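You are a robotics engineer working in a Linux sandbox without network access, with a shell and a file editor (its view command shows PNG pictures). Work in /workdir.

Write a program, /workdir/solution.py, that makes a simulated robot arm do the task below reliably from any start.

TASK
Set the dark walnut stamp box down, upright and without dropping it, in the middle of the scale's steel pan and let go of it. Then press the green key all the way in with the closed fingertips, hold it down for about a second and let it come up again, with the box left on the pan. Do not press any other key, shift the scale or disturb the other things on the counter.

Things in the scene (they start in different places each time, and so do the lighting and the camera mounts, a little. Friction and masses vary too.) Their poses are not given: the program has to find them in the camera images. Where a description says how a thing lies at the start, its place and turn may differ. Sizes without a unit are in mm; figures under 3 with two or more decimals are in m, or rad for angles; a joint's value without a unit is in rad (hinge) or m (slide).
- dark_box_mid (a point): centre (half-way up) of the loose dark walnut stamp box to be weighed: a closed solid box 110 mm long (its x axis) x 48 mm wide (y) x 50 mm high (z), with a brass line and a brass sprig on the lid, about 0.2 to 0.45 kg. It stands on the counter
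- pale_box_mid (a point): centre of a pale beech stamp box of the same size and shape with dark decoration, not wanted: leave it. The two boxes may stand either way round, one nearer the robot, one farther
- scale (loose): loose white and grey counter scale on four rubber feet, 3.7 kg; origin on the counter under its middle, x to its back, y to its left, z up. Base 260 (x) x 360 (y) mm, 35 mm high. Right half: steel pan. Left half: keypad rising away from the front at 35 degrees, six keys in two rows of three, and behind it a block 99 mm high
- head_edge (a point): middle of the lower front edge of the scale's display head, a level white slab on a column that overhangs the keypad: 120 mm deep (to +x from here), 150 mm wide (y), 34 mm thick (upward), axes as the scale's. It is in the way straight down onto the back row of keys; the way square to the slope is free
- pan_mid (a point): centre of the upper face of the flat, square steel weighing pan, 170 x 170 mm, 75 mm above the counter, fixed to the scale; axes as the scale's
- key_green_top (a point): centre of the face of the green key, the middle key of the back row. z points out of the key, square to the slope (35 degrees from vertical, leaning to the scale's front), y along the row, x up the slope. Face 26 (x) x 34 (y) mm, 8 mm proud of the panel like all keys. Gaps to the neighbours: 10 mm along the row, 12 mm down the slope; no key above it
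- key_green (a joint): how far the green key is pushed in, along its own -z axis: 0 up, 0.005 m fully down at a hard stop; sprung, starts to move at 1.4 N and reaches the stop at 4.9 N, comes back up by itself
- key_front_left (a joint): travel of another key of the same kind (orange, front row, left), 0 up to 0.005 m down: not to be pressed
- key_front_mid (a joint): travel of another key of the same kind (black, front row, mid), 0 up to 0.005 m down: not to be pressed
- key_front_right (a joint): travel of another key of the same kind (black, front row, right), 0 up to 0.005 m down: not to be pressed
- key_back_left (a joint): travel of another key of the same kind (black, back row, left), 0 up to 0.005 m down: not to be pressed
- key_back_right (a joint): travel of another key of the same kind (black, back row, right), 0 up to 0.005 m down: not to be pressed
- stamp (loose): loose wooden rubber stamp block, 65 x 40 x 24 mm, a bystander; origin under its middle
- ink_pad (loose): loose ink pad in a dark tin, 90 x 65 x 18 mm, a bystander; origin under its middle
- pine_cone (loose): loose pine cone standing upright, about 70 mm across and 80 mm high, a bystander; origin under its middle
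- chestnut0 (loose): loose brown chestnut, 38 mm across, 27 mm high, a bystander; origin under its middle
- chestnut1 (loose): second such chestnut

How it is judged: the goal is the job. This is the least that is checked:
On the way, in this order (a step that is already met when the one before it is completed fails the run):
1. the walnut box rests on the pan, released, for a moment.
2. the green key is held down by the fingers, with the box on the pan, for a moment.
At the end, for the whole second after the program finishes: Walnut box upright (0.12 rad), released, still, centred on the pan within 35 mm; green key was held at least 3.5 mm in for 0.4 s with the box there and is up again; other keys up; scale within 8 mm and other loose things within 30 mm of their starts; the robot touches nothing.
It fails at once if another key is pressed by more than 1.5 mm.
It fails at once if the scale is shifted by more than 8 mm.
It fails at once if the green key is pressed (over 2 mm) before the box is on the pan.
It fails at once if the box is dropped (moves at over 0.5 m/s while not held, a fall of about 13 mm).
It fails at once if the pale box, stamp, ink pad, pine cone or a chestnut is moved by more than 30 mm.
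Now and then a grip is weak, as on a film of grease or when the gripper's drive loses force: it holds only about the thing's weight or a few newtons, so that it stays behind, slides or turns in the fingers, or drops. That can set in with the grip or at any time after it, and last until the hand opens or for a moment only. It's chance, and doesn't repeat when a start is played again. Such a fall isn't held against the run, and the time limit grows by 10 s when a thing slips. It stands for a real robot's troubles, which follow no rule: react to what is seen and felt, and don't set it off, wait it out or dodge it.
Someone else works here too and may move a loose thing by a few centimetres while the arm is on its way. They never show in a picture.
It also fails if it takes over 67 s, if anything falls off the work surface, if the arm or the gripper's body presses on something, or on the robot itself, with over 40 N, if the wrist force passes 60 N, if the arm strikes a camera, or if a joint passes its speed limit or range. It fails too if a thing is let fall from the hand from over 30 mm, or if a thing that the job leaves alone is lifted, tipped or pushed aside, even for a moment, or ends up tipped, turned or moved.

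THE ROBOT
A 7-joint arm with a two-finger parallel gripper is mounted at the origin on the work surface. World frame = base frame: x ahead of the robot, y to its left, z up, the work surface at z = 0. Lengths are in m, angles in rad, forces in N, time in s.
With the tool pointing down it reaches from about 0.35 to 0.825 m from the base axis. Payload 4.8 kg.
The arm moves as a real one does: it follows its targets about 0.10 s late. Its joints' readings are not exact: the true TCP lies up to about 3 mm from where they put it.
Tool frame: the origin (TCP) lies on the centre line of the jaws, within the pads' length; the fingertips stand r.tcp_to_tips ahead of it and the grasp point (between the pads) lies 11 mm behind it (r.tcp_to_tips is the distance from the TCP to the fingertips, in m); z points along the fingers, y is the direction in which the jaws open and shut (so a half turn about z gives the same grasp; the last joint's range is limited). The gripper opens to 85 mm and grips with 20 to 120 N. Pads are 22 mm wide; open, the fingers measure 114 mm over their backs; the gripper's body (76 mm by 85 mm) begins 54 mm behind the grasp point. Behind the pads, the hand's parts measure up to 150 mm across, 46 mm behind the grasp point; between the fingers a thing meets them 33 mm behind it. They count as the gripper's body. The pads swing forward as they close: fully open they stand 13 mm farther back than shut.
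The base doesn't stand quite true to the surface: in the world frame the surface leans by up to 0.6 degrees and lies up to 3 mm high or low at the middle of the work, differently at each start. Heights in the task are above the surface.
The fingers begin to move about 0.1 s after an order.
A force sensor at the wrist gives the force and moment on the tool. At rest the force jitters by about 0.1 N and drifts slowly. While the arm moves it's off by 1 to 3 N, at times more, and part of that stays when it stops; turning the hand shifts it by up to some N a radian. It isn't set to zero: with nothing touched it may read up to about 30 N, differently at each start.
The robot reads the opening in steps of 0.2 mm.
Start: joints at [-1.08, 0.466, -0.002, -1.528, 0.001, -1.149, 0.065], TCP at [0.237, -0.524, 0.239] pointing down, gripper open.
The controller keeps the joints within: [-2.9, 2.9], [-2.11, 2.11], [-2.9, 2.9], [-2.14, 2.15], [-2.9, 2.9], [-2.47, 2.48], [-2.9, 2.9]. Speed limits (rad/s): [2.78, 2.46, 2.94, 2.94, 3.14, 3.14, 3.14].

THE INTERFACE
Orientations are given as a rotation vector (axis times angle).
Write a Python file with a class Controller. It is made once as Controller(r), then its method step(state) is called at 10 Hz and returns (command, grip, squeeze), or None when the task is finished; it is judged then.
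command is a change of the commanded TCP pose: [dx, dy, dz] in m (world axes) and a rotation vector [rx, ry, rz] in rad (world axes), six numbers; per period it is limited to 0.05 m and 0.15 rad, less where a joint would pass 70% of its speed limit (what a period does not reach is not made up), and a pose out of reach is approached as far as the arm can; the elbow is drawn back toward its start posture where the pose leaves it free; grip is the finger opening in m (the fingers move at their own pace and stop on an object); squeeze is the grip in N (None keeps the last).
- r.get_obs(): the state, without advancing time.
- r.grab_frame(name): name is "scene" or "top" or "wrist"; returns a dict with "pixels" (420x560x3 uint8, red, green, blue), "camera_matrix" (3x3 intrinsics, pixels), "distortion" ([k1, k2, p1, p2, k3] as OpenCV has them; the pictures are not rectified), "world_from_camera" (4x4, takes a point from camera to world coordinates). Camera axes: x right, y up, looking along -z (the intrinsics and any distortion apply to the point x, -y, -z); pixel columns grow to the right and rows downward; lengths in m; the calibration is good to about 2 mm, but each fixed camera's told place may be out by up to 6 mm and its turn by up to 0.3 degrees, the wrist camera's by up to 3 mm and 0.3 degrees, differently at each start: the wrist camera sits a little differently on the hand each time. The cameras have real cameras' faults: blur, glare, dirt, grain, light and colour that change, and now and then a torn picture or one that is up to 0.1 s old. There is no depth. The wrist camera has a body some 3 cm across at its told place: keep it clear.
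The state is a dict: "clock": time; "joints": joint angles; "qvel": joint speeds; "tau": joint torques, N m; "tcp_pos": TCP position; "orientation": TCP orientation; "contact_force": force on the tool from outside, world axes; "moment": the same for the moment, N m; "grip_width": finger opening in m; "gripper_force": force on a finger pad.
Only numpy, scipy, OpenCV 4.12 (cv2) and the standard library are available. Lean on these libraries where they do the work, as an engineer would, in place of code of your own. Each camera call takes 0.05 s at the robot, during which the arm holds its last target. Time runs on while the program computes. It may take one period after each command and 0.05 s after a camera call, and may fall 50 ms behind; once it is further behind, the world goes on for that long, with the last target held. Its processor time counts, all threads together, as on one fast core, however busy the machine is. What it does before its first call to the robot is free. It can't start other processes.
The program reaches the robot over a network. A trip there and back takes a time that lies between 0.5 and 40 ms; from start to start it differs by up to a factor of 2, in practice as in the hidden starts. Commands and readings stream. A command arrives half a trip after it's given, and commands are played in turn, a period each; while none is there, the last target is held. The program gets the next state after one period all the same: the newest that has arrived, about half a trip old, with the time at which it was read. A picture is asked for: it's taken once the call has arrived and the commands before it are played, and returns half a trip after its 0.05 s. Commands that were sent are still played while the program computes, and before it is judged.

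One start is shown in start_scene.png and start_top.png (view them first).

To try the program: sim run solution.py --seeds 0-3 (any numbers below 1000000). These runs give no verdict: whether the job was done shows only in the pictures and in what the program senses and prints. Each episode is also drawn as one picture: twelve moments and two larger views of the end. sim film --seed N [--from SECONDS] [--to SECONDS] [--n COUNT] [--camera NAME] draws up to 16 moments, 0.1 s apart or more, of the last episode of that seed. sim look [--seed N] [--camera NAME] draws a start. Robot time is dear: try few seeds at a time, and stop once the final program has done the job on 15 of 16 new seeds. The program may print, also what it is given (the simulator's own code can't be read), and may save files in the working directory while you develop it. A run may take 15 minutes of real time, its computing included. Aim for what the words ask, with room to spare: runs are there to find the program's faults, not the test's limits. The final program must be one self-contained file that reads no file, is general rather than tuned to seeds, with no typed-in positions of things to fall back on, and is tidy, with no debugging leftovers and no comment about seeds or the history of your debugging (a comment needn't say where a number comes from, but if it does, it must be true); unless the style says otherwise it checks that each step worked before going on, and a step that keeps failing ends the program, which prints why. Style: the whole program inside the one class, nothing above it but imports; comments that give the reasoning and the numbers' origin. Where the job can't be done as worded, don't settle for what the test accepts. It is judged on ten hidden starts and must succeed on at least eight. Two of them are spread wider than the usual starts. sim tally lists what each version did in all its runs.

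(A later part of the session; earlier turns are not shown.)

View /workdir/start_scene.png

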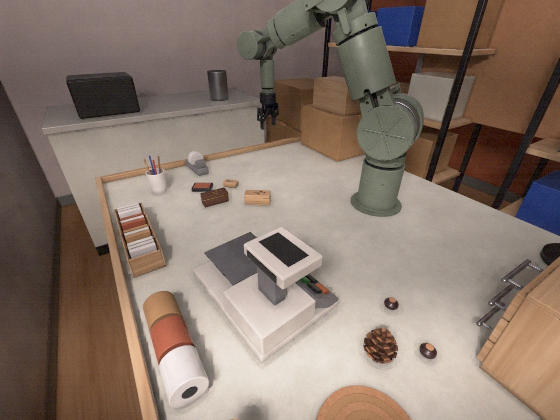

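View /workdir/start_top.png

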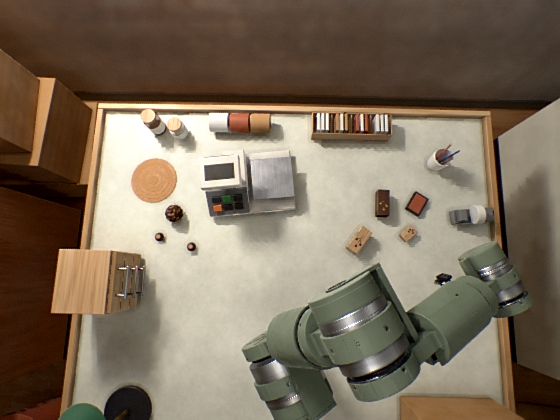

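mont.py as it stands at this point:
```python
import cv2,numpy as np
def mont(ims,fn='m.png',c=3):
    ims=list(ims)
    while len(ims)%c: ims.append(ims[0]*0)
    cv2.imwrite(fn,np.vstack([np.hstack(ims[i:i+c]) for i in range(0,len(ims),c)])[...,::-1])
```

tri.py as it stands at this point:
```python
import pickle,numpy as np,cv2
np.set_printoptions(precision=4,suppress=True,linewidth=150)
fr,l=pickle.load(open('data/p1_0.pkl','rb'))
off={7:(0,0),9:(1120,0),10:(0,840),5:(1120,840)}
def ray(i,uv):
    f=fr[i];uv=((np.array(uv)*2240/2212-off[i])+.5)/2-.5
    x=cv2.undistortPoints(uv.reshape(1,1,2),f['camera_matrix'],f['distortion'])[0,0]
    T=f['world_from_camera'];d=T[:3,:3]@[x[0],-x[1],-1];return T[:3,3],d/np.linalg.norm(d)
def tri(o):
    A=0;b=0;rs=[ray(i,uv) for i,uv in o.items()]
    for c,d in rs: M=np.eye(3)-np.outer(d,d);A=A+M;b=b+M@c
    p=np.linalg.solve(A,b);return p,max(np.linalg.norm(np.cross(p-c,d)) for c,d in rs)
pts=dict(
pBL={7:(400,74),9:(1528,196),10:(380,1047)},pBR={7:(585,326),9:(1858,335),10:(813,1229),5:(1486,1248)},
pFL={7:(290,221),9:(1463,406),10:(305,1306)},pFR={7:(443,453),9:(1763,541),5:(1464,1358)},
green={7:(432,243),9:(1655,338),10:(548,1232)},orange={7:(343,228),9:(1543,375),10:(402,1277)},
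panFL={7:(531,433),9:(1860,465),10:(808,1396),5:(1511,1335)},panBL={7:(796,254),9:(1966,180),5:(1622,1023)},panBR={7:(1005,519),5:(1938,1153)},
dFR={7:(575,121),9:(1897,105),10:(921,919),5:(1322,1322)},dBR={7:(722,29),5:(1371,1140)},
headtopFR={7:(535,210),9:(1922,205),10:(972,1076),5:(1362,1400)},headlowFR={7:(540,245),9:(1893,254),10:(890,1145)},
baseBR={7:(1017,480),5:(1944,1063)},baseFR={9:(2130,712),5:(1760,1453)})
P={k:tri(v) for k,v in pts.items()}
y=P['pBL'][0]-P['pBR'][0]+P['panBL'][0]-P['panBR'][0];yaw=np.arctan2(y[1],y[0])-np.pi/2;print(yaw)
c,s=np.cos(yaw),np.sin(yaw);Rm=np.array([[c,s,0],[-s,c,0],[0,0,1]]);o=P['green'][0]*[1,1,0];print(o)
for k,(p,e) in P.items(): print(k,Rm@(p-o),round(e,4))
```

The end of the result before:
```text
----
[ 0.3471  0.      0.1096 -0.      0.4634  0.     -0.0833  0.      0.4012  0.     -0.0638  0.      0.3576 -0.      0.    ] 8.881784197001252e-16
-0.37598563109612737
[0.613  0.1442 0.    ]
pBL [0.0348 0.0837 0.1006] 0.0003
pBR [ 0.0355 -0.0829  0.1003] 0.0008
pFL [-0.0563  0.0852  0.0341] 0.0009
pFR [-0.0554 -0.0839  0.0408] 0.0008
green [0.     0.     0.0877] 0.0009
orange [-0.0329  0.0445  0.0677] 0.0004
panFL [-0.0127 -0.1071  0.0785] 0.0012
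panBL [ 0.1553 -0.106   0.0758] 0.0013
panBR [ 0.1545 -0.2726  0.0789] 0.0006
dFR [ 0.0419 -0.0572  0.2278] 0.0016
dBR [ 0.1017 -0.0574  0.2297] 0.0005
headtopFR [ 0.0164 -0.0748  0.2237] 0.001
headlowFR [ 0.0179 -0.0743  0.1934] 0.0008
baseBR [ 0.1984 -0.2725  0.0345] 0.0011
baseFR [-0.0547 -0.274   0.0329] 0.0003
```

```bash
cd /workdir; mkdir -p looks; time (for s in $(seq 0 39); do f=$(sim look --seed $s --camera top | awk '{print $2}'); cp $f looks/top_$s.png; done); sim tally; python3 -c "
import cv2;from mont import *
mont([cv2.imread(f'looks/top_{s}.png')[90:310,130:470,::-1] for s in range(40)],c=5)"
```

View /workdir/m.png

```text
version 1, probe0.py: 1 runs, on seeds 0; peak wrist force 0 N, highest fall 0 mm, largest shift of a thing to be left alone 0 mm
version 2, probe1.py: 1 runs, on seeds 0; peak wrist force 2 N, highest fall 0 mm, largest shift of a thing to be left alone 0 mm
The program as it stands hasn't run.

real	1m2.945s
user	0m1.140s
sys	0m0.338s
```

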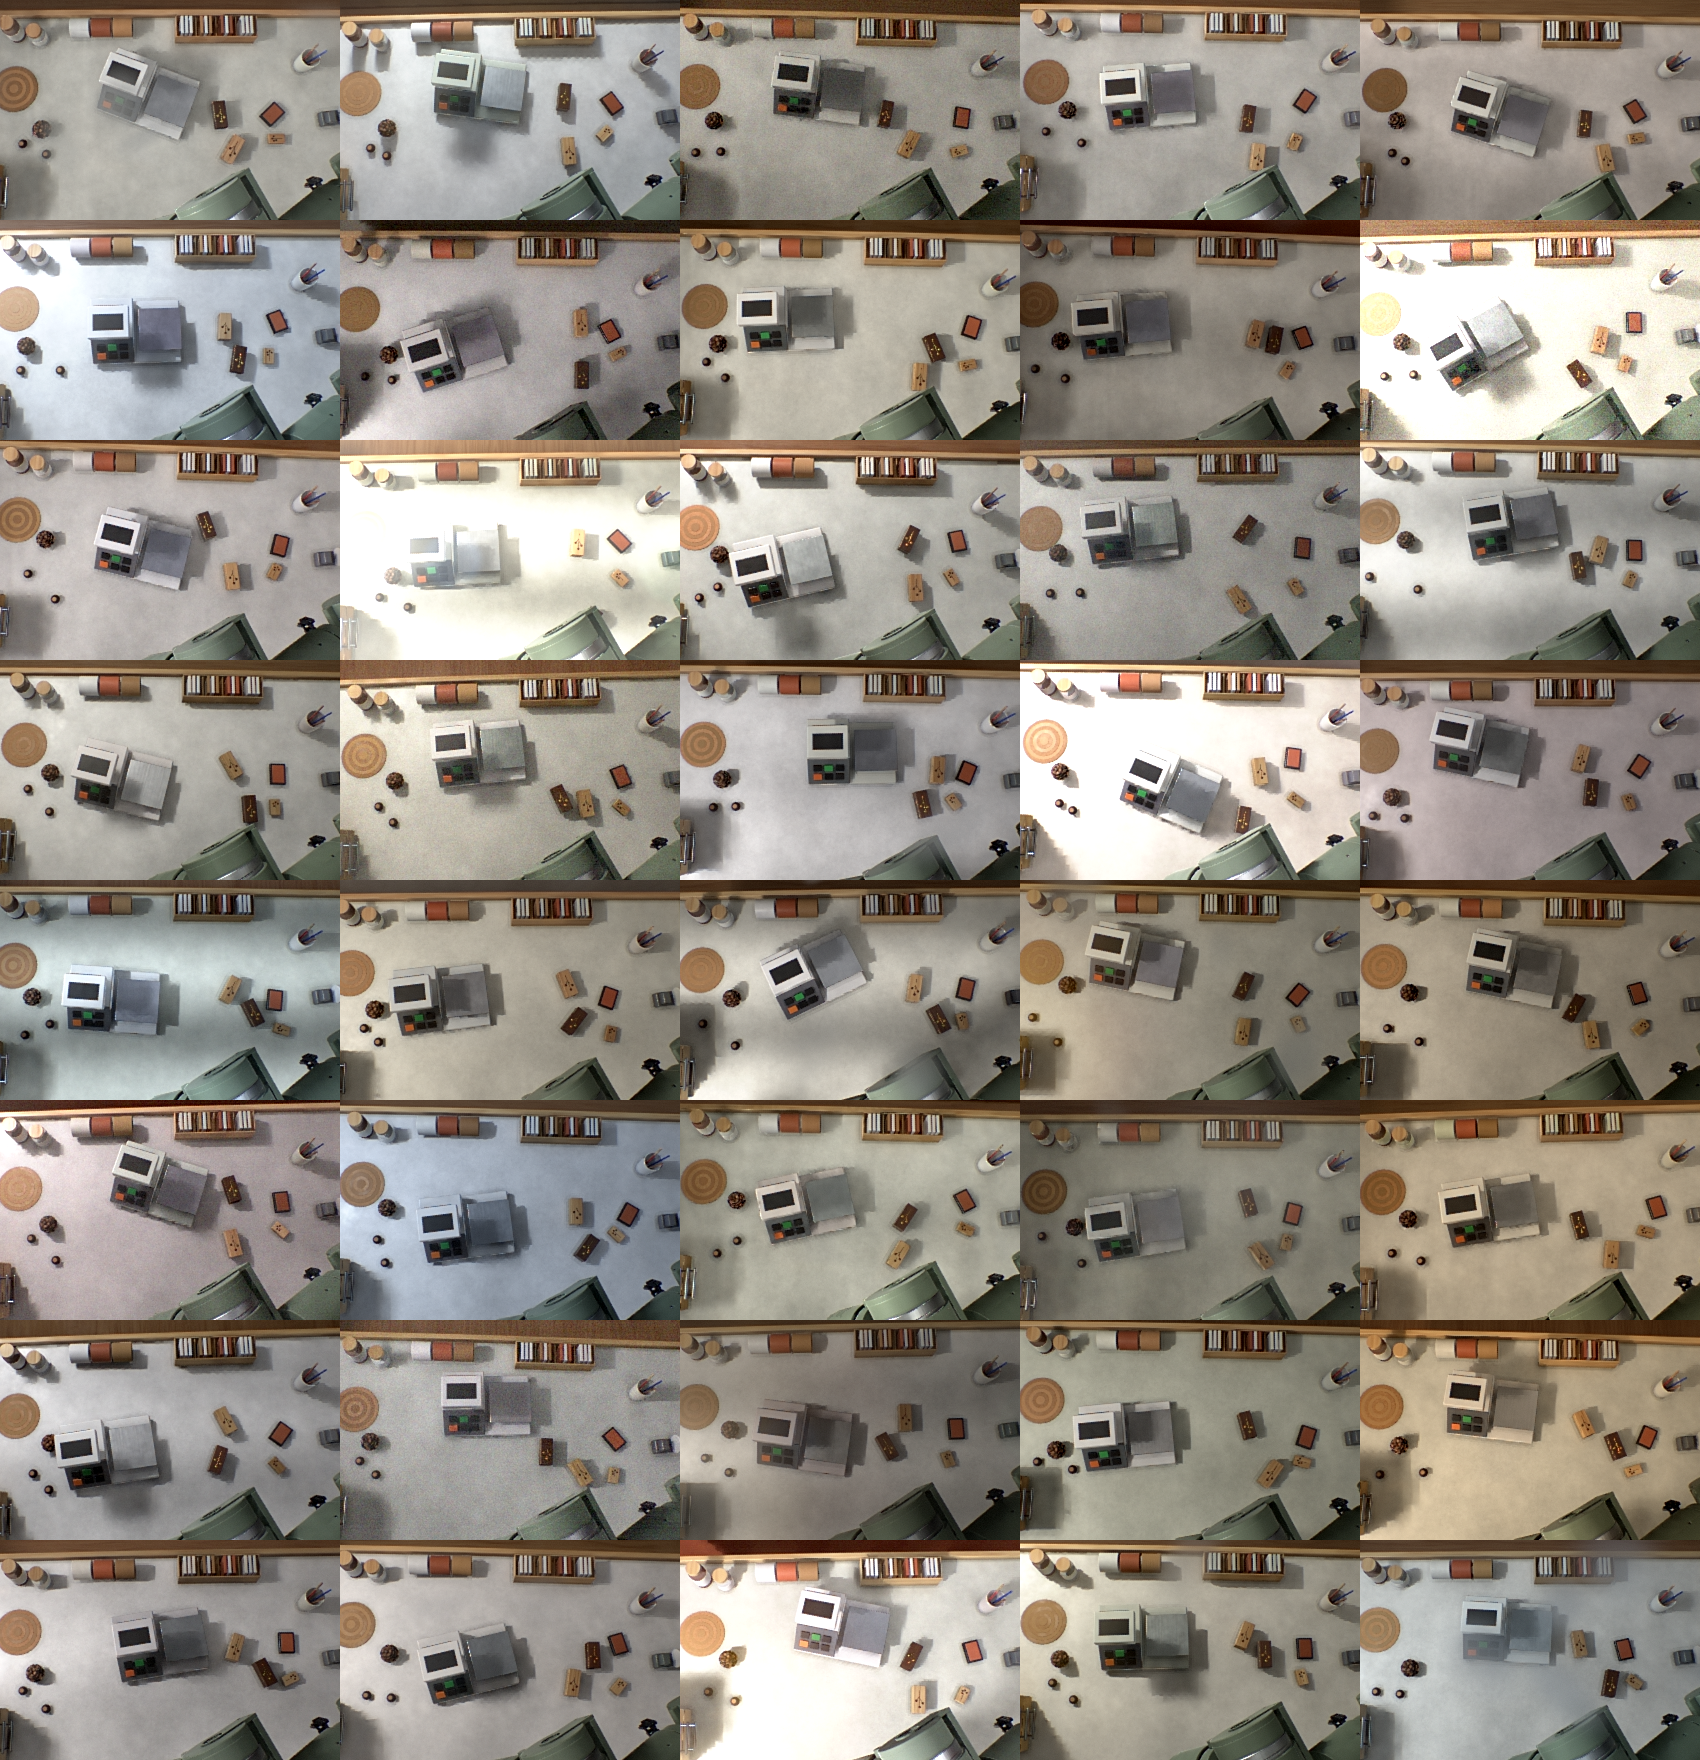

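```bash
cd /workdir; cat > vis.py <<'E'
import itertools
from types import SimpleNamespace

import cv2
import numpy as np
from scipy.optimize import least_squares
from scipy.spatial.transform import Rotation


class Controller:
    BOX = np.array([0.110, 0.048, 0.050])
    STAMP = np.array([0.065, 0.040, 0.024])
    SLOPE = np.radians(35)
    KEY = np.array([-0.072, 0.095, 0.086])
    PAN = np.array([0.0, -0.095, 0.075])
    PANEL = (-0.041, 0.0, 0.112, 0.168)
    DISPLAY = np.array([0.0, 0.095, 0.227])
    DISPLAY_SIZE = (0.060, 0.114)
    HEAD = np.array([0.002, 0.095, 0.208])
    HEAD_SIZE = np.array([0.120, 0.150, 0.034])
    DARK, WARM, GREEN = range(3)
    # VISION-BEGIN
    @staticmethod
    def corners(size, centre=(0, 0, 0)):
        signs = np.array(list(itertools.product((-0.5, 0.5), repeat=3)))
        return np.unique(signs * size + centre, axis=0)

    @staticmethod
    def placed(pose, points):
        c, s = np.cos(pose[3]), np.sin(pose[3])
        return points @ np.array([[c, s, 0], [-s, c, 0], [0, 0, 1]]) + pose[:3]

    def key_axes(self):
        return Rotation.from_euler("y", -self.SLOPE)

    def scale_parts(self):
        def on_keypad(size, centre):
            return self.KEY + self.key_axes().apply(self.corners(size, centre))
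        key = (0.026, 0.034, 0.008)
        p=self.PANEL
        return [(on_keypad(key, (0, 0, -0.004)), self.GREEN),
                (on_keypad(key, (-0.038, 0.044, -0.004)), self.WARM),
                (on_keypad((p[2], p[3], 0), (p[0]+0.022, p[1], -0.008)), self.DARK),
                (self.corners((*self.DISPLAY_SIZE, 0), self.DISPLAY), self.DARK),
                (self.corners((0.170, 0.170, 0), self.PAN), self.DARK)]

    def make_view(self, frame):
        rgb = cv2.GaussianBlur(frame["pixels"].astype(np.float32), (0, 0), 0.8)
        rgb /= np.maximum(np.percentile(rgb[40:300:4, 100:460:4].reshape(-1, 3), 70, axis=0), 1).astype(np.float32)
        red, green, blue = cv2.split(rgb)
        pose = frame["world_from_camera"]
        return SimpleNamespace(rgb=rgb, cues=[-(red + green + blue) / 3, red - blue, green - red],
                               matrix=frame["camera_matrix"], distortion=frame["distortion"],
                               eye=pose[:3, 3].copy(), axes=pose[:3, :3] * [1, -1, -1],
                               hidden=np.zeros(red.shape, np.uint8))

    @staticmethod
    def project(view, points):
        local = (points - view.eye) @ view.axes
        xy = np.clip(local[..., :2] / np.maximum(local[..., 2:], 0.005), -20, 20)
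        r2 = np.minimum((xy ** 2).sum(-1, keepdims=True), 1.2)
        k1, k2, _, _, k3 = view.distortion
        xy = xy * (1 + r2 * (k1 + r2 * (k2 + r2 * k3)))
        return xy * np.diag(view.matrix)[:2] + view.matrix[:2, 2]

    @staticmethod
    def sample(image, pixels):
        return cv2.remap(image, pixels.astype(np.float32), None, cv2.INTER_LINEAR,
                         borderMode=cv2.BORDER_REPLICATE)

    def hide(self, view, points):
        hull = cv2.convexHull(self.project(view, points).round().astype(np.int32))
        cv2.fillConvexPoly(view.hidden, hull, 1)

    def visible(self, view, pixels):
        size = np.array(view.hidden.shape[::-1])
        inside = ((pixels > 4) & (pixels < size - 5)).all(-1)
        index = np.clip(pixels, 0, size - 1).astype(int)
        return inside & (view.hidden[index[..., 1], index[..., 0]] == 0)

    def outline(self, view, vertices, world):
        pixels = self.project(view, world)
        ring = cv2.convexHull(pixels.astype(np.float32), returnPoints=False).ravel()
        points, normals = [], []
        for a, b in zip(ring, np.roll(ring, -1)):
            run = pixels[b] - pixels[a]
            length = np.hypot(*run)
            if length < 4:
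                continue
            share = np.linspace(0.12, 0.88, int(np.clip(length / 3, 2, 14)))[:, None]
            points.append(vertices[a] + share * (vertices[b] - vertices[a]))
            normals.append(np.tile([run[1] / length, -run[0] / length], (len(share), 1)))
        return np.vstack(points or [np.zeros((0, 3))]), np.vstack(normals or [np.zeros((0, 2))])

    def edges(self, view, parts, place, pose, reach):
        steps = np.arange(-reach - 2, reach + 2.1, 0.5)
        found = []
        for index, (vertices, cue) in enumerate(parts):
            points, normals = self.outline(view, vertices, place(pose, vertices))
            pixels = self.project(view, place(pose, points))
            seen = self.visible(view, pixels)
            if not seen.any():
                continue
            points, normals, pixels = points[seen], normals[seen], pixels[seen]
            across = pixels[:, None] + normals[:, None] * steps[:, None]
            along = normals[:, None, ::-1] * [1, -1]
            profile = sum(self.sample(view.cues[cue], across + k * along) for k in (-1.5, 0, 1.5)) / 3
            fall = profile[:, :-6] - profile[:, 6:]
            offsets = steps[3:-3]
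            best = (fall * (1 - 0.3 * (offsets / reach) ** 2)).argmax(1)
            rows = np.arange(len(best))
            near = np.abs(offsets - offsets[best, None]) <= 1.5
            weight = near * np.maximum(fall - 0.7 * fall[rows, best, None], 0) + 1e-9 * near
            shift = (weight * offsets).sum(1) / weight.sum(1)
            found.append((points, normals, pixels + normals * shift[:, None], shift,
                          fall[rows, best], np.full(len(best), index)))
        return [np.concatenate(column) for column in zip(*found)]

    def fit(self, view, parts, start, slack, place=None, reaches=(8, 4, 2)):
        place = place or self.placed
        start = pose = np.array(start, float)
        for reach in reaches:
            found = self.edges(view, parts, place, pose, reach)
            if not found:
                return pose, np.zeros(len(parts))
            points, normals, targets, _, contrast, _ = found
            weight = np.clip(contrast / 0.08, 0, 1)

            def misfit(p):
                error = ((self.project(view, place(p, points)) - targets) * normals).sum(1)
                return np.r_[error * weight, (p - start) / slack]
            pose = least_squares(misfit, pose, loss="cauchy", f_scale=reach / 4, x_scale=slack, max_nfev=8).x
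        found = self.edges(view, parts, place, pose, 4)
        if not found:
            return pose, np.zeros(len(parts))
        *_, shift, contrast, owner = found
        good = (np.abs(shift) < 1.3) & (contrast > 0.03)
        return pose, np.array([good[owner == i].sum() / max((owner == i).sum(), 12) for i in range(len(parts))])

    def rectangles(self, view, image, size, height, centre, span, count):
        cell = 0.004
        xs, ys = (np.arange(c - s, c + s, cell) for c, s in zip(centre[:2], np.broadcast_to(span, 2)))
        grid = np.stack(np.meshgrid(xs, ys, [height], indexing="ij"), -1)[:, :, 0]
        pixels = self.project(view, grid)
        seen = self.visible(view, pixels)
        if not seen.any():
            return []
        plan = self.sample(image, pixels)
        plan[~seen] = np.median(plan[seen])
        u, v = np.mgrid[-20:21, -20:21] * cell
        yaws = np.arange(-12, 12) * np.pi / 24
        scores = []
        for yaw in yaws:
            c, s = np.cos(yaw), np.sin(yaw)
            out = np.maximum(abs(c * u + s * v) - size[0] / 2, abs(c * v - s * u) - size[1] / 2)
            inner, rim = (out < 0) * (1.0 + (out > -0.012)), (out > 0.002) & (out < 0.014)
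            scores.append(cv2.filter2D(plan, -1, (inner / inner.sum() - rim / rim.sum()).astype(np.float32)))
        score, turn = np.max(scores, 0), np.argmax(scores, 0)
        peaks = np.argwhere((score == cv2.dilate(score, np.ones((9, 9)))) & (score > 0.04) & seen)
        peaks = sorted(map(tuple, peaks), key=lambda p: -score[p])[:count]
        return [np.r_[grid[p][:2], 0, yaws[turn[p]]] for p in peaks]

    def log_dark(self, view):
        return -np.log(0.1 - view.cues[self.DARK])

    def find_scale(self, view):
        best = (None, np.zeros(5))
        for spot in self.rectangles(view, self.log_dark(view), self.DISPLAY_SIZE, self.DISPLAY[2], (0.6, 0), (0.35, 0.6), 6):
            start = spot - np.r_[self.placed(spot * [0, 0, 0, 1], self.DISPLAY)[:2], 0, 0]
            pose, support = self.fit(view, self.scale_parts(), start, [0.02, 0.02, 0.001, 0.2], reaches=(4, 3, 2))
            if support.mean() > best[1].mean():
                best = pose, support
        return best

    def face(self, view, pose, size):
        grid = np.stack(np.meshgrid(np.arange(-0.45, 0.45, 0.001 / size[0]) * size[0],
                                    np.arange(-0.45, 0.45, 0.001 / size[1]) * size[1], [size[2]], indexing="ij"), -1)[:, :, 0]
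        pixels = self.project(view, self.placed(pose, grid))
        return self.sample(view.rgb, pixels), self.visible(view, pixels)

    def find_blocks(self, view, size, cue, level, centre, span, count, slack_z=0.001):
        image = self.log_dark(view) if cue == self.DARK else view.cues[cue]
        parts = [(self.corners(size, (0, 0, size[2] / 2)), cue)]
        out = []
        for spot in self.rectangles(view, image, size, level + 0.7 * size[2], centre, span, count):
            spot[2] = level
            scale = view.matrix[0, 0] / np.linalg.norm(view.eye - spot[:3])
            reach = max(3, round(0.012 * scale))
            pose, support = self.fit(view, parts, spot, [0.02, 0.02, slack_z, 0.3], reaches=(reach, max(2, reach // 2), 2))
            rgb, seen = self.face(view, pose, size)
            if seen.mean() > 0.3:
                out.append((pose, support[0], np.median(rgb[seen], 0)))
        return out
E
cat > t1.py <<'E'
import pickle,time,cv2,numpy as np
from vis import *;from mont import *
np.set_printoptions(precision=3,suppress=True,linewidth=170)
fr,l=pickle.load(open('data/p1_0.pkl','rb'));C=Controller()
def draw(im,v,pts,col):
    cv2.polylines(im,[(cv2.convexHull(C.project(v,pts).astype(np.float32))*16).astype(np.int32)],True,col,1,cv2.LINE_AA,4)
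ims=[];res=[]
for s in range(40):
    f=dict(fr[0]);f['pixels']=cv2.imread(f'looks/top_{s}.png')[...,::-1].copy();v=C.make_view(f);t=time.time()
    p,su=C.find_scale(v);t1=time.time();im=f['pixels'].copy()
    for vs,_ in C.scale_parts(): draw(im,v,C.placed(p,vs),(255,0,0))
    b=C.find_blocks(v,C.BOX,C.DARK,0,(0.55,-0.15),(0.35,0.55),10);t2=time.time()
    b.sort(key=lambda x:-x[1])
    print(s,C.placed(p,C.KEY),p[3].round(2),su,round(t1-t,2),round(t2-t1,2));res.append(p)
    for q,u,c in b[:4]:
        if u>0.55: print('      ',q,round(u,2),c);draw(im,v,C.placed(q,C.corners(C.BOX,(0,0,.025))),(0,0,255))
    ims.append(im[90:310,130:470])
mont(ims,c=5);np.save('scales.npy',res)
E
OMP_NUM_THREADS=1 python3 t1.py
```

View /workdir/m.png

```text
0 [0.618 0.147 0.086] -0.39 [0.417 0.5   0.814 1.    0.407] 0.16 0.15
       [ 0.563 -0.257  0.     0.101] 0.82 [0.433 0.323 0.264]
       [ 0.536 -0.29  -0.    -1.471] 0.7 [0.667 0.654 0.651]
1 [0.622 0.165 0.086] -0.15 [0.667 0.667 0.581 0.833 0.333] 0.15 0.15
       [ 0.636 -0.278 -0.    -0.133] 1.0 [0.451 0.34  0.251]
       [ 0.602 -0.48  -0.     0.59 ] 0.93 [0.668 0.395 0.288]
       [ 0.756  0.178  0.    -1.675] 0.86 [0.483 0.485 0.453]
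       [ 0.638  0.229  0.    -0.028] 0.68 [0.495 0.476 0.437]
2 [0.615 0.169 0.086] -0.14 [0.667 0.667 0.605 0.833 0.611] 0.15 0.15
       [ 0.747  0.177  0.    -1.666] 0.86 [0.216 0.209 0.202]
       [ 0.567 -0.2   -0.    -0.204] 0.86 [0.379 0.246 0.173]
       [ 0.627  0.232  0.    -0.022] 0.68 [0.471 0.446 0.408]
       [ 0.614  0.136 -0.    -0.121] 0.59 [0.223 0.232 0.221]
3 [0.565 0.192 0.086] 0.08 [0.667 0.667 0.744 0.767 0.426] 0.16 0.16
       [ 0.547 -0.29  -0.    -0.179] 0.91 [0.459 0.323 0.254]
       [ 0.69  0.23  0.   -1.49] 0.82 [0.342 0.314 0.297]
       [ 0.706  0.199 -0.     0.07 ] 0.59 [0.344 0.315 0.298]
       [ 0.803 -0.722  0.    -1.725] 0.58 [0.745 0.73  0.755]
4 [0.527 0.175 0.086] -0.31 [0.667 0.667 0.791 1.    0.661] 0.15 0.15
       [ 0.525 -0.277 -0.    -0.094] 0.86 [0.458 0.333 0.248]
       [ 0.57  -0.491  0.     0.534] 0.81 [0.712 0.407 0.292]
       [0.647 0.175 0.    1.257] 0.64 [0.284 0.256 0.243]
       [ 0.499  0.168 -0.    -1.141] 0.57 [0.277 0.272 0.266]
5 [0.506 0.174 0.086] 0.02 [0.667 0.667 0.93  0.833 0.25 ] 0.15 0.15
       [ 0.461 -0.329 -0.    -0.179] 1.0 [0.339 0.247 0.208]
       [ 0.61  -0.502  0.     0.392] 0.89 [0.643 0.43  0.331]
       [0.507 0.133 0.    0.44 ] 0.57 [0.224 0.24  0.25 ]
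6 [0.409 0.23  0.086] 0.3 [0.667 0.667 0.545 0.833 0.286] 0.15 0.16
       [ 0.4   -0.34  -0.    -0.063] 0.96 [0.344 0.235 0.18 ]
       [ 0.392  0.21  -0.    -0.631] 0.64 [0.277 0.277 0.293]
7 [0.556 0.281 0.086] 0.02 [0.667 0.667 0.86  0.833 0.556] 0.15 0.15
       [ 0.509 -0.394  0.     0.347] 0.96 [0.365 0.231 0.152]
       [ 0.678  0.333  0.    -1.523] 0.71 [0.276 0.266 0.264]
       [ 0.529  0.257 -0.    -1.526] 0.65 [0.255 0.263 0.256]
       [ 0.555  0.346 -0.     0.191] 0.64 [0.473 0.469 0.439]
8 [0.526 0.296 0.086] 0.07 [0.667 0.667 0.698 0.967 0.204] 0.15 0.14
       [ 0.54  -0.397 -0.    -0.228] 1.0 [0.315 0.168 0.091]
       [0.511 0.358 0.    0.145] 0.68 [0.398 0.37  0.367]
       [ 0.541  0.393 -0.    -1.565] 0.68 [0.434 0.425 0.446]
9 [0.429 0.21  0.086] 0.5 [0.583 0.583 0.682 0.839 0.382] 0.14 0.15
       [ 0.405 -0.25  -0.     0.576] 1.0 [0.446 0.306 0.237]
       [ 0.603 -0.484  0.     0.039] 0.77 [0.782 0.463 0.384]
       [ 0.52   0.29   0.    -1.057] 0.65 [0.454 0.452 0.463]
       [0.388 0.258 0.    0.596] 0.62 [0.512 0.474 0.433]
10 [0.536 0.159 0.086] -0.23 [0.583 0.5   0.535 0.833 0.518] 0.15 0.15
       [ 0.685 -0.206  0.     0.307] 0.86 [0.437 0.319 0.261]
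       [ 0.265 -0.343 -0.     0.438] 0.56 [0.335 0.395 0.353]
11 [ 0.846 -0.306  0.086] 1.55 [0.    0.    0.108 0.571 0.34 ] 0.14 0.15
       [ 0.612 -0.515  0.     0.748] 0.78 [0.81  0.547 0.472]
       [ 0.297 -0.402 -0.     0.539] 0.64 [0.403 0.436 0.398]
12 [0.425 0.284 0.086] 0.22 [0.667 0.667 0.682 0.933 0.089] 0.15 0.15
       [ 0.611 -0.503  0.     0.278] 0.96 [0.656 0.44  0.334]
       [ 0.625 -0.299 -0.    -0.496] 0.96 [0.426 0.302 0.241]
       [ 0.435  0.324  0.    -1.354] 0.7 [0.241 0.283 0.246]
       [0.398 0.342 0.    0.367] 0.58 [0.333 0.293 0.273]
13 [0.589 0.264 0.086] 0.12 [0.5   0.667 0.279 1.    0.17 ] 0.15 0.15
       [ 0.673 -0.284 -0.    -0.643] 1.0 [0.402 0.279 0.214]
       [ 0.72   0.314  0.    -1.463] 0.81 [0.505 0.517 0.545]
       [ 0.58  -0.517  0.    -0.073] 0.81 [0.577 0.336 0.265]
       [ 0.593  0.331 -0.     0.24 ] 0.73 [0.515 0.5   0.504]
14 [0.609 0.103 0.086] 0.1 [0.667 0.667 0.372 0.833 0.34 ] 0.16 0.15
       [ 0.744  0.124  0.    -1.421] 0.86 [0.251 0.247 0.246]
       [ 0.518 -0.248 -0.     0.157] 0.83 [0.419 0.32  0.254]
       [ 0.569 -0.482  0.    -0.023] 0.62 [0.654 0.357 0.258]
15 [0.497 0.241 0.086] -0.23 [0.583 0.667 0.605 0.867 0.179] 0.16 0.15
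       [ 0.421 -0.373 -0.     0.038] 1.0 [0.307 0.197 0.127]
       [ 0.47   0.221 -0.    -0.116] 0.74 [0.171 0.176 0.148]
       [ 0.501  0.304 -0.    -0.059] 0.7 [0.437 0.4   0.363]
       [ 0.554 -0.495  0.     0.009] 0.69 [0.69  0.382 0.276]
16 [0.579 0.155 0.086] 0.09 [0.5   0.667 0.442 0.833 0.259] 0.15 0.15
       [ 0.465 -0.261  0.     0.416] 1.0 [0.415 0.292 0.213]
       [ 0.548 -0.514  0.     0.356] 0.96 [0.604 0.368 0.28 ]
       [ 0.707  0.187  0.    -1.511] 0.86 [0.499 0.495 0.509]
       [0.912 0.187 0.    0.097] 0.6 [0.747 0.486 0.405]
17 [0.581 0.031 0.086] 0.02 [0.667 0.667 0.791 1.    0.667] 0.15 0.15
       [ 0.442 -0.344  0.     0.179] 1.0 [0.399 0.281 0.206]
       [ 0.799 -0.72   0.    -1.656] 0.69 [0.616 0.588 0.638]
18 [0.478 0.135 0.086] -0.43 [0.5   0.667 0.535 0.833 0.375] 0.15 0.15
       [0.579 0.129 0.    1.159] 0.64 [0.283 0.28  0.294]
       [ 0.378 -0.264 -0.    -0.154] 0.58 [0.41  0.298 0.246]
19 [0.628 0.248 0.086] -0.22 [0.667 0.667 0.837 1.    0.491] 0.15 0.15
       [ 0.491 -0.3   -0.    -0.126] 1.0 [0.342 0.227 0.163]
       [0.761 0.269 0.    1.427] 0.88 [0.302 0.294 0.288]
       [ 0.817 -0.669  0.    -0.848] 0.64 [0.771 0.779 0.815]
       [ 0.643  0.312 -0.    -0.044] 0.64 [0.586 0.561 0.527]
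20 [0.475 0.268 0.086] -0.08 [0.667 0.667 0.558 0.833 0.446] 0.15 0.15
       [ 0.488 -0.388 -0.     0.421] 1.0 [0.349 0.255 0.211]
       [ 0.579  0.303  0.    -1.647] 0.64 [0.386 0.407 0.444]
21 [0.466 0.303 0.086] 0.09 [0.667 0.667 0.884 0.967 0.25 ] 0.15 0.15
       [ 0.455 -0.312 -0.    -0.671] 1.0 [0.329 0.204 0.141]
       [ 0.452  0.367 -0.     0.275] 0.7 [0.505 0.478 0.437]
       [ 0.24  -0.624  0.     0.328] 0.69 [0.138 0.157 0.123]
       [ 0.468  0.27   0.    -0.148] 0.61 [0.199 0.191 0.173]
22 [0.551 0.148 0.086] 0.43 [0.667 0.667 0.814 0.867 0.321] 0.16 0.16
       [ 0.463 -0.41   0.     0.442] 1.0 [0.36  0.253 0.202]
       [ 0.666  0.216  0.    -1.132] 0.86 [0.244 0.243 0.257]
       [ 0.571  0.113 -0.     0.444] 0.59 [0.271 0.283 0.304]
       [ 0.539  0.119 -0.    -0.615] 0.57 [0.204 0.2   0.212]
23 [0.651 0.266 0.086] -0.21 [0.667 0.667 0.349 1.    0.264] 0.16 0.16
       [ 0.601 -0.276 -0.    -0.444] 0.95 [0.352 0.231 0.143]
       [ 0.788  0.289  0.    -1.717] 0.88 [0.429 0.36  0.273]
       [ 0.669  0.331 -0.    -0.02 ] 0.71 [0.768 0.681 0.643]
       [ 0.411 -0.304 -0.    -0.22 ] 0.67 [0.487 0.479 0.45 ]
24 [0.621 0.113 0.086] -0.22 [0.667 0.667 0.698 1.    0.389] 0.16 0.16
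       [ 0.51  -0.233 -0.    -0.531] 0.96 [0.296 0.156 0.065]
       [0.754 0.108 0.    1.366] 0.86 [0.153 0.146 0.126]
       [ 0.596  0.104 -0.    -1.114] 0.74 [0.24  0.243 0.237]
       [ 0.577 -0.495  0.     0.397] 0.67 [0.604 0.309 0.174]
25 [0.646 0.097 0.086] -0.37 [0.667 0.667 0.326 0.833 0.444] 0.16 0.16
       [0.783 0.089 0.    1.29 ] 1.0 [0.332 0.34  0.345]
       [ 0.668 -0.311 -0.     0.273] 0.96 [0.38  0.268 0.193]
       [ 0.917  0.089  0.    -1.626] 0.65 [0.548 0.518 0.485]
       [ 0.905  0.181 -0.    -1.644] 0.62 [0.481 0.392 0.321]
26 [0.43  0.199 0.086] 0.08 [0.333 0.5   0.614 0.833 0.375] 0.16 0.16
       [ 0.427 -0.361 -0.    -0.65 ] 0.96 [0.294 0.209 0.169]
       [ 0.422  0.15  -0.     0.529] 0.67 [0.134 0.151 0.176]
       [ 0.41   0.259 -0.     0.247] 0.58 [0.432 0.418 0.416]
27 [0.517 0.192 0.086] 0.21 [0.667 0.667 0.767 1.    0.463] 0.16 0.16
       [ 0.551 -0.278 -0.    -0.606] 1.0 [0.431 0.297 0.217]
       [ 0.63   0.244  0.    -1.438] 0.7 [0.245 0.241 0.242]
       [ 0.804 -0.707  0.    -1.628] 0.65 [0.789 0.76  0.831]
28 [0.44  0.235 0.086] 0.12 [0.667 0.667 0.432 0.833 0.25 ] 0.15 0.16
       [ 0.448  0.271  0.    -1.417] 0.7 [0.323 0.44  0.371]
       [ 0.775 -0.708  0.    -1.564] 0.65 [0.811 0.799 0.823]
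       [ 0.544  0.289  0.    -1.557] 0.65 [0.329 0.344 0.358]
       [ 0.556  0.326 -0.     0.194] 0.59 [0.36  0.369 0.419]
29 [0.499 0.186 0.086] 0.16 [0.667 0.667 0.884 0.833 0.259] 0.16 0.16
       [ 0.52  -0.254 -0.     0.246] 0.87 [0.382 0.254 0.151]
       [ 0.613  0.228  0.    -1.522] 0.57 [0.269 0.24  0.201]
30 [0.411 0.273 0.086] 0.16 [0.667 0.667 1.    0.9   0.25 ] 0.16 0.15
       [ 0.459 -0.247 -0.    -0.347] 0.96 [0.411 0.261 0.202]
       [ 0.42   0.309  0.    -1.427] 0.71 [0.159 0.217 0.17 ]
       [ 0.54   0.298 -0.     0.134] 0.59 [0.346 0.336 0.365]
       [ 0.527  0.365 -0.     0.118] 0.59 [0.369 0.365 0.43 ]
31 [0.618 0.129 0.086] -0.0 [0.667 0.667 0.395 0.833 0.453] 0.15 0.16
       [ 0.493 -0.2   -0.    -0.054] 0.87 [0.381 0.258 0.193]
       [ 0.754  0.141  0.    -1.564] 0.86 [0.358 0.356 0.369]
       [ 0.536 -0.488  0.     0.66 ] 0.78 [0.804 0.446 0.33 ]
       [ 0.91  -0.292 -0.    -1.613] 0.62 [0.678 0.416 0.333]
32 [0.49  0.232 0.086] -0.14 [0.667 0.667 0.512 1.    0.304] 0.16 0.15
       [ 0.515 -0.204 -0.     0.485] 0.91 [0.447 0.322 0.234]
       [ 0.216 -0.595  0.    -0.922] 0.62 [0.112 0.139 0.098]
       [ 0.308 -0.381 -0.     0.494] 0.56 [0.227 0.268 0.223]
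33 [0.478 0.285 0.086] 0.1 [0.667 0.667 0.814 1.    0.446] 0.16 0.16
       [ 0.603 -0.288  0.     0.227] 1.0 [0.404 0.265 0.189]
34 [0.62  0.195 0.086] -0.13 [0.667 0.667 0.814 0.9   0.537] 0.16 0.17
       [ 0.751  0.216  0.    -1.676] 1.0 [0.209 0.192 0.167]
       [ 0.516 -0.4   -0.     0.345] 1.0 [0.391 0.251 0.16 ]
       [ 0.527 -0.719  0.    -1.578] 0.62 [0.438 0.442 0.454]
35 [0.524 0.067 0.086] 0.17 [0.667 0.667 0.698 1.    0.185] 0.17 0.17
       [ 0.489 -0.438  0.     0.433] 1.0 [0.279 0.153 0.083]
       [ 0.641  0.098  0.    -1.516] 0.59 [0.246 0.244 0.25 ]
       [ 0.905 -0.152 -0.    -1.57 ] 0.58 [0.509 0.428 0.33 ]
       [ 0.263 -0.393 -0.     0.498] 0.56 [0.243 0.289 0.246]
36 [0.438 0.184 0.086] 0.18 [0.667 0.667 0.636 1.    0.321] 0.17 0.16
       [ 0.559 -0.393 -0.     0.001] 1.0 [0.353 0.201 0.128]
       [ 0.411  0.242 -0.     0.304] 0.71 [0.437 0.432 0.396]
       [0.431 0.148 0.    0.237] 0.67 [0.134 0.158 0.164]
       [ 0.614 -0.502  0.     0.393] 0.63 [0.593 0.32  0.222]
37 [0.63  0.082 0.086] -0.23 [0.5   0.583 0.837 1.    0.407] 0.16 0.16
       [ 0.556 -0.305 -0.    -0.477] 1.0 [0.413 0.281 0.221]
       [0.766 0.08  0.    1.375] 0.86 [0.373 0.304 0.296]
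       [ 0.305 -0.401 -0.    -1.197] 0.63 [0.337 0.359 0.343]
38 [0.562 0.224 0.086] 0.03 [0.667 0.667 0.488 0.833 0.241] 0.16 0.16
       [ 0.577 -0.527  0.     0.05 ] 0.73 [0.541 0.288 0.187]
       [ 0.564  0.188  0.    -0.351] 0.65 [0.126 0.109 0.071]
39 [0.597 0.13  0.086] -0.07 [0.667 0.667 0.535 1.    0.407] 0.17 0.17
       [ 0.444 -0.376 -0.    -0.228] 1.0 [0.29  0.181 0.128]
       [ 0.728  0.14   0.    -1.632] 0.86 [0.336 0.36  0.378]
       [ 0.206 -0.568 -0.    -0.927] 0.72 [0.174 0.229 0.186]
       [ 0.55  -0.711  0.    -1.596] 0.62 [0.401 0.437 0.468]
```

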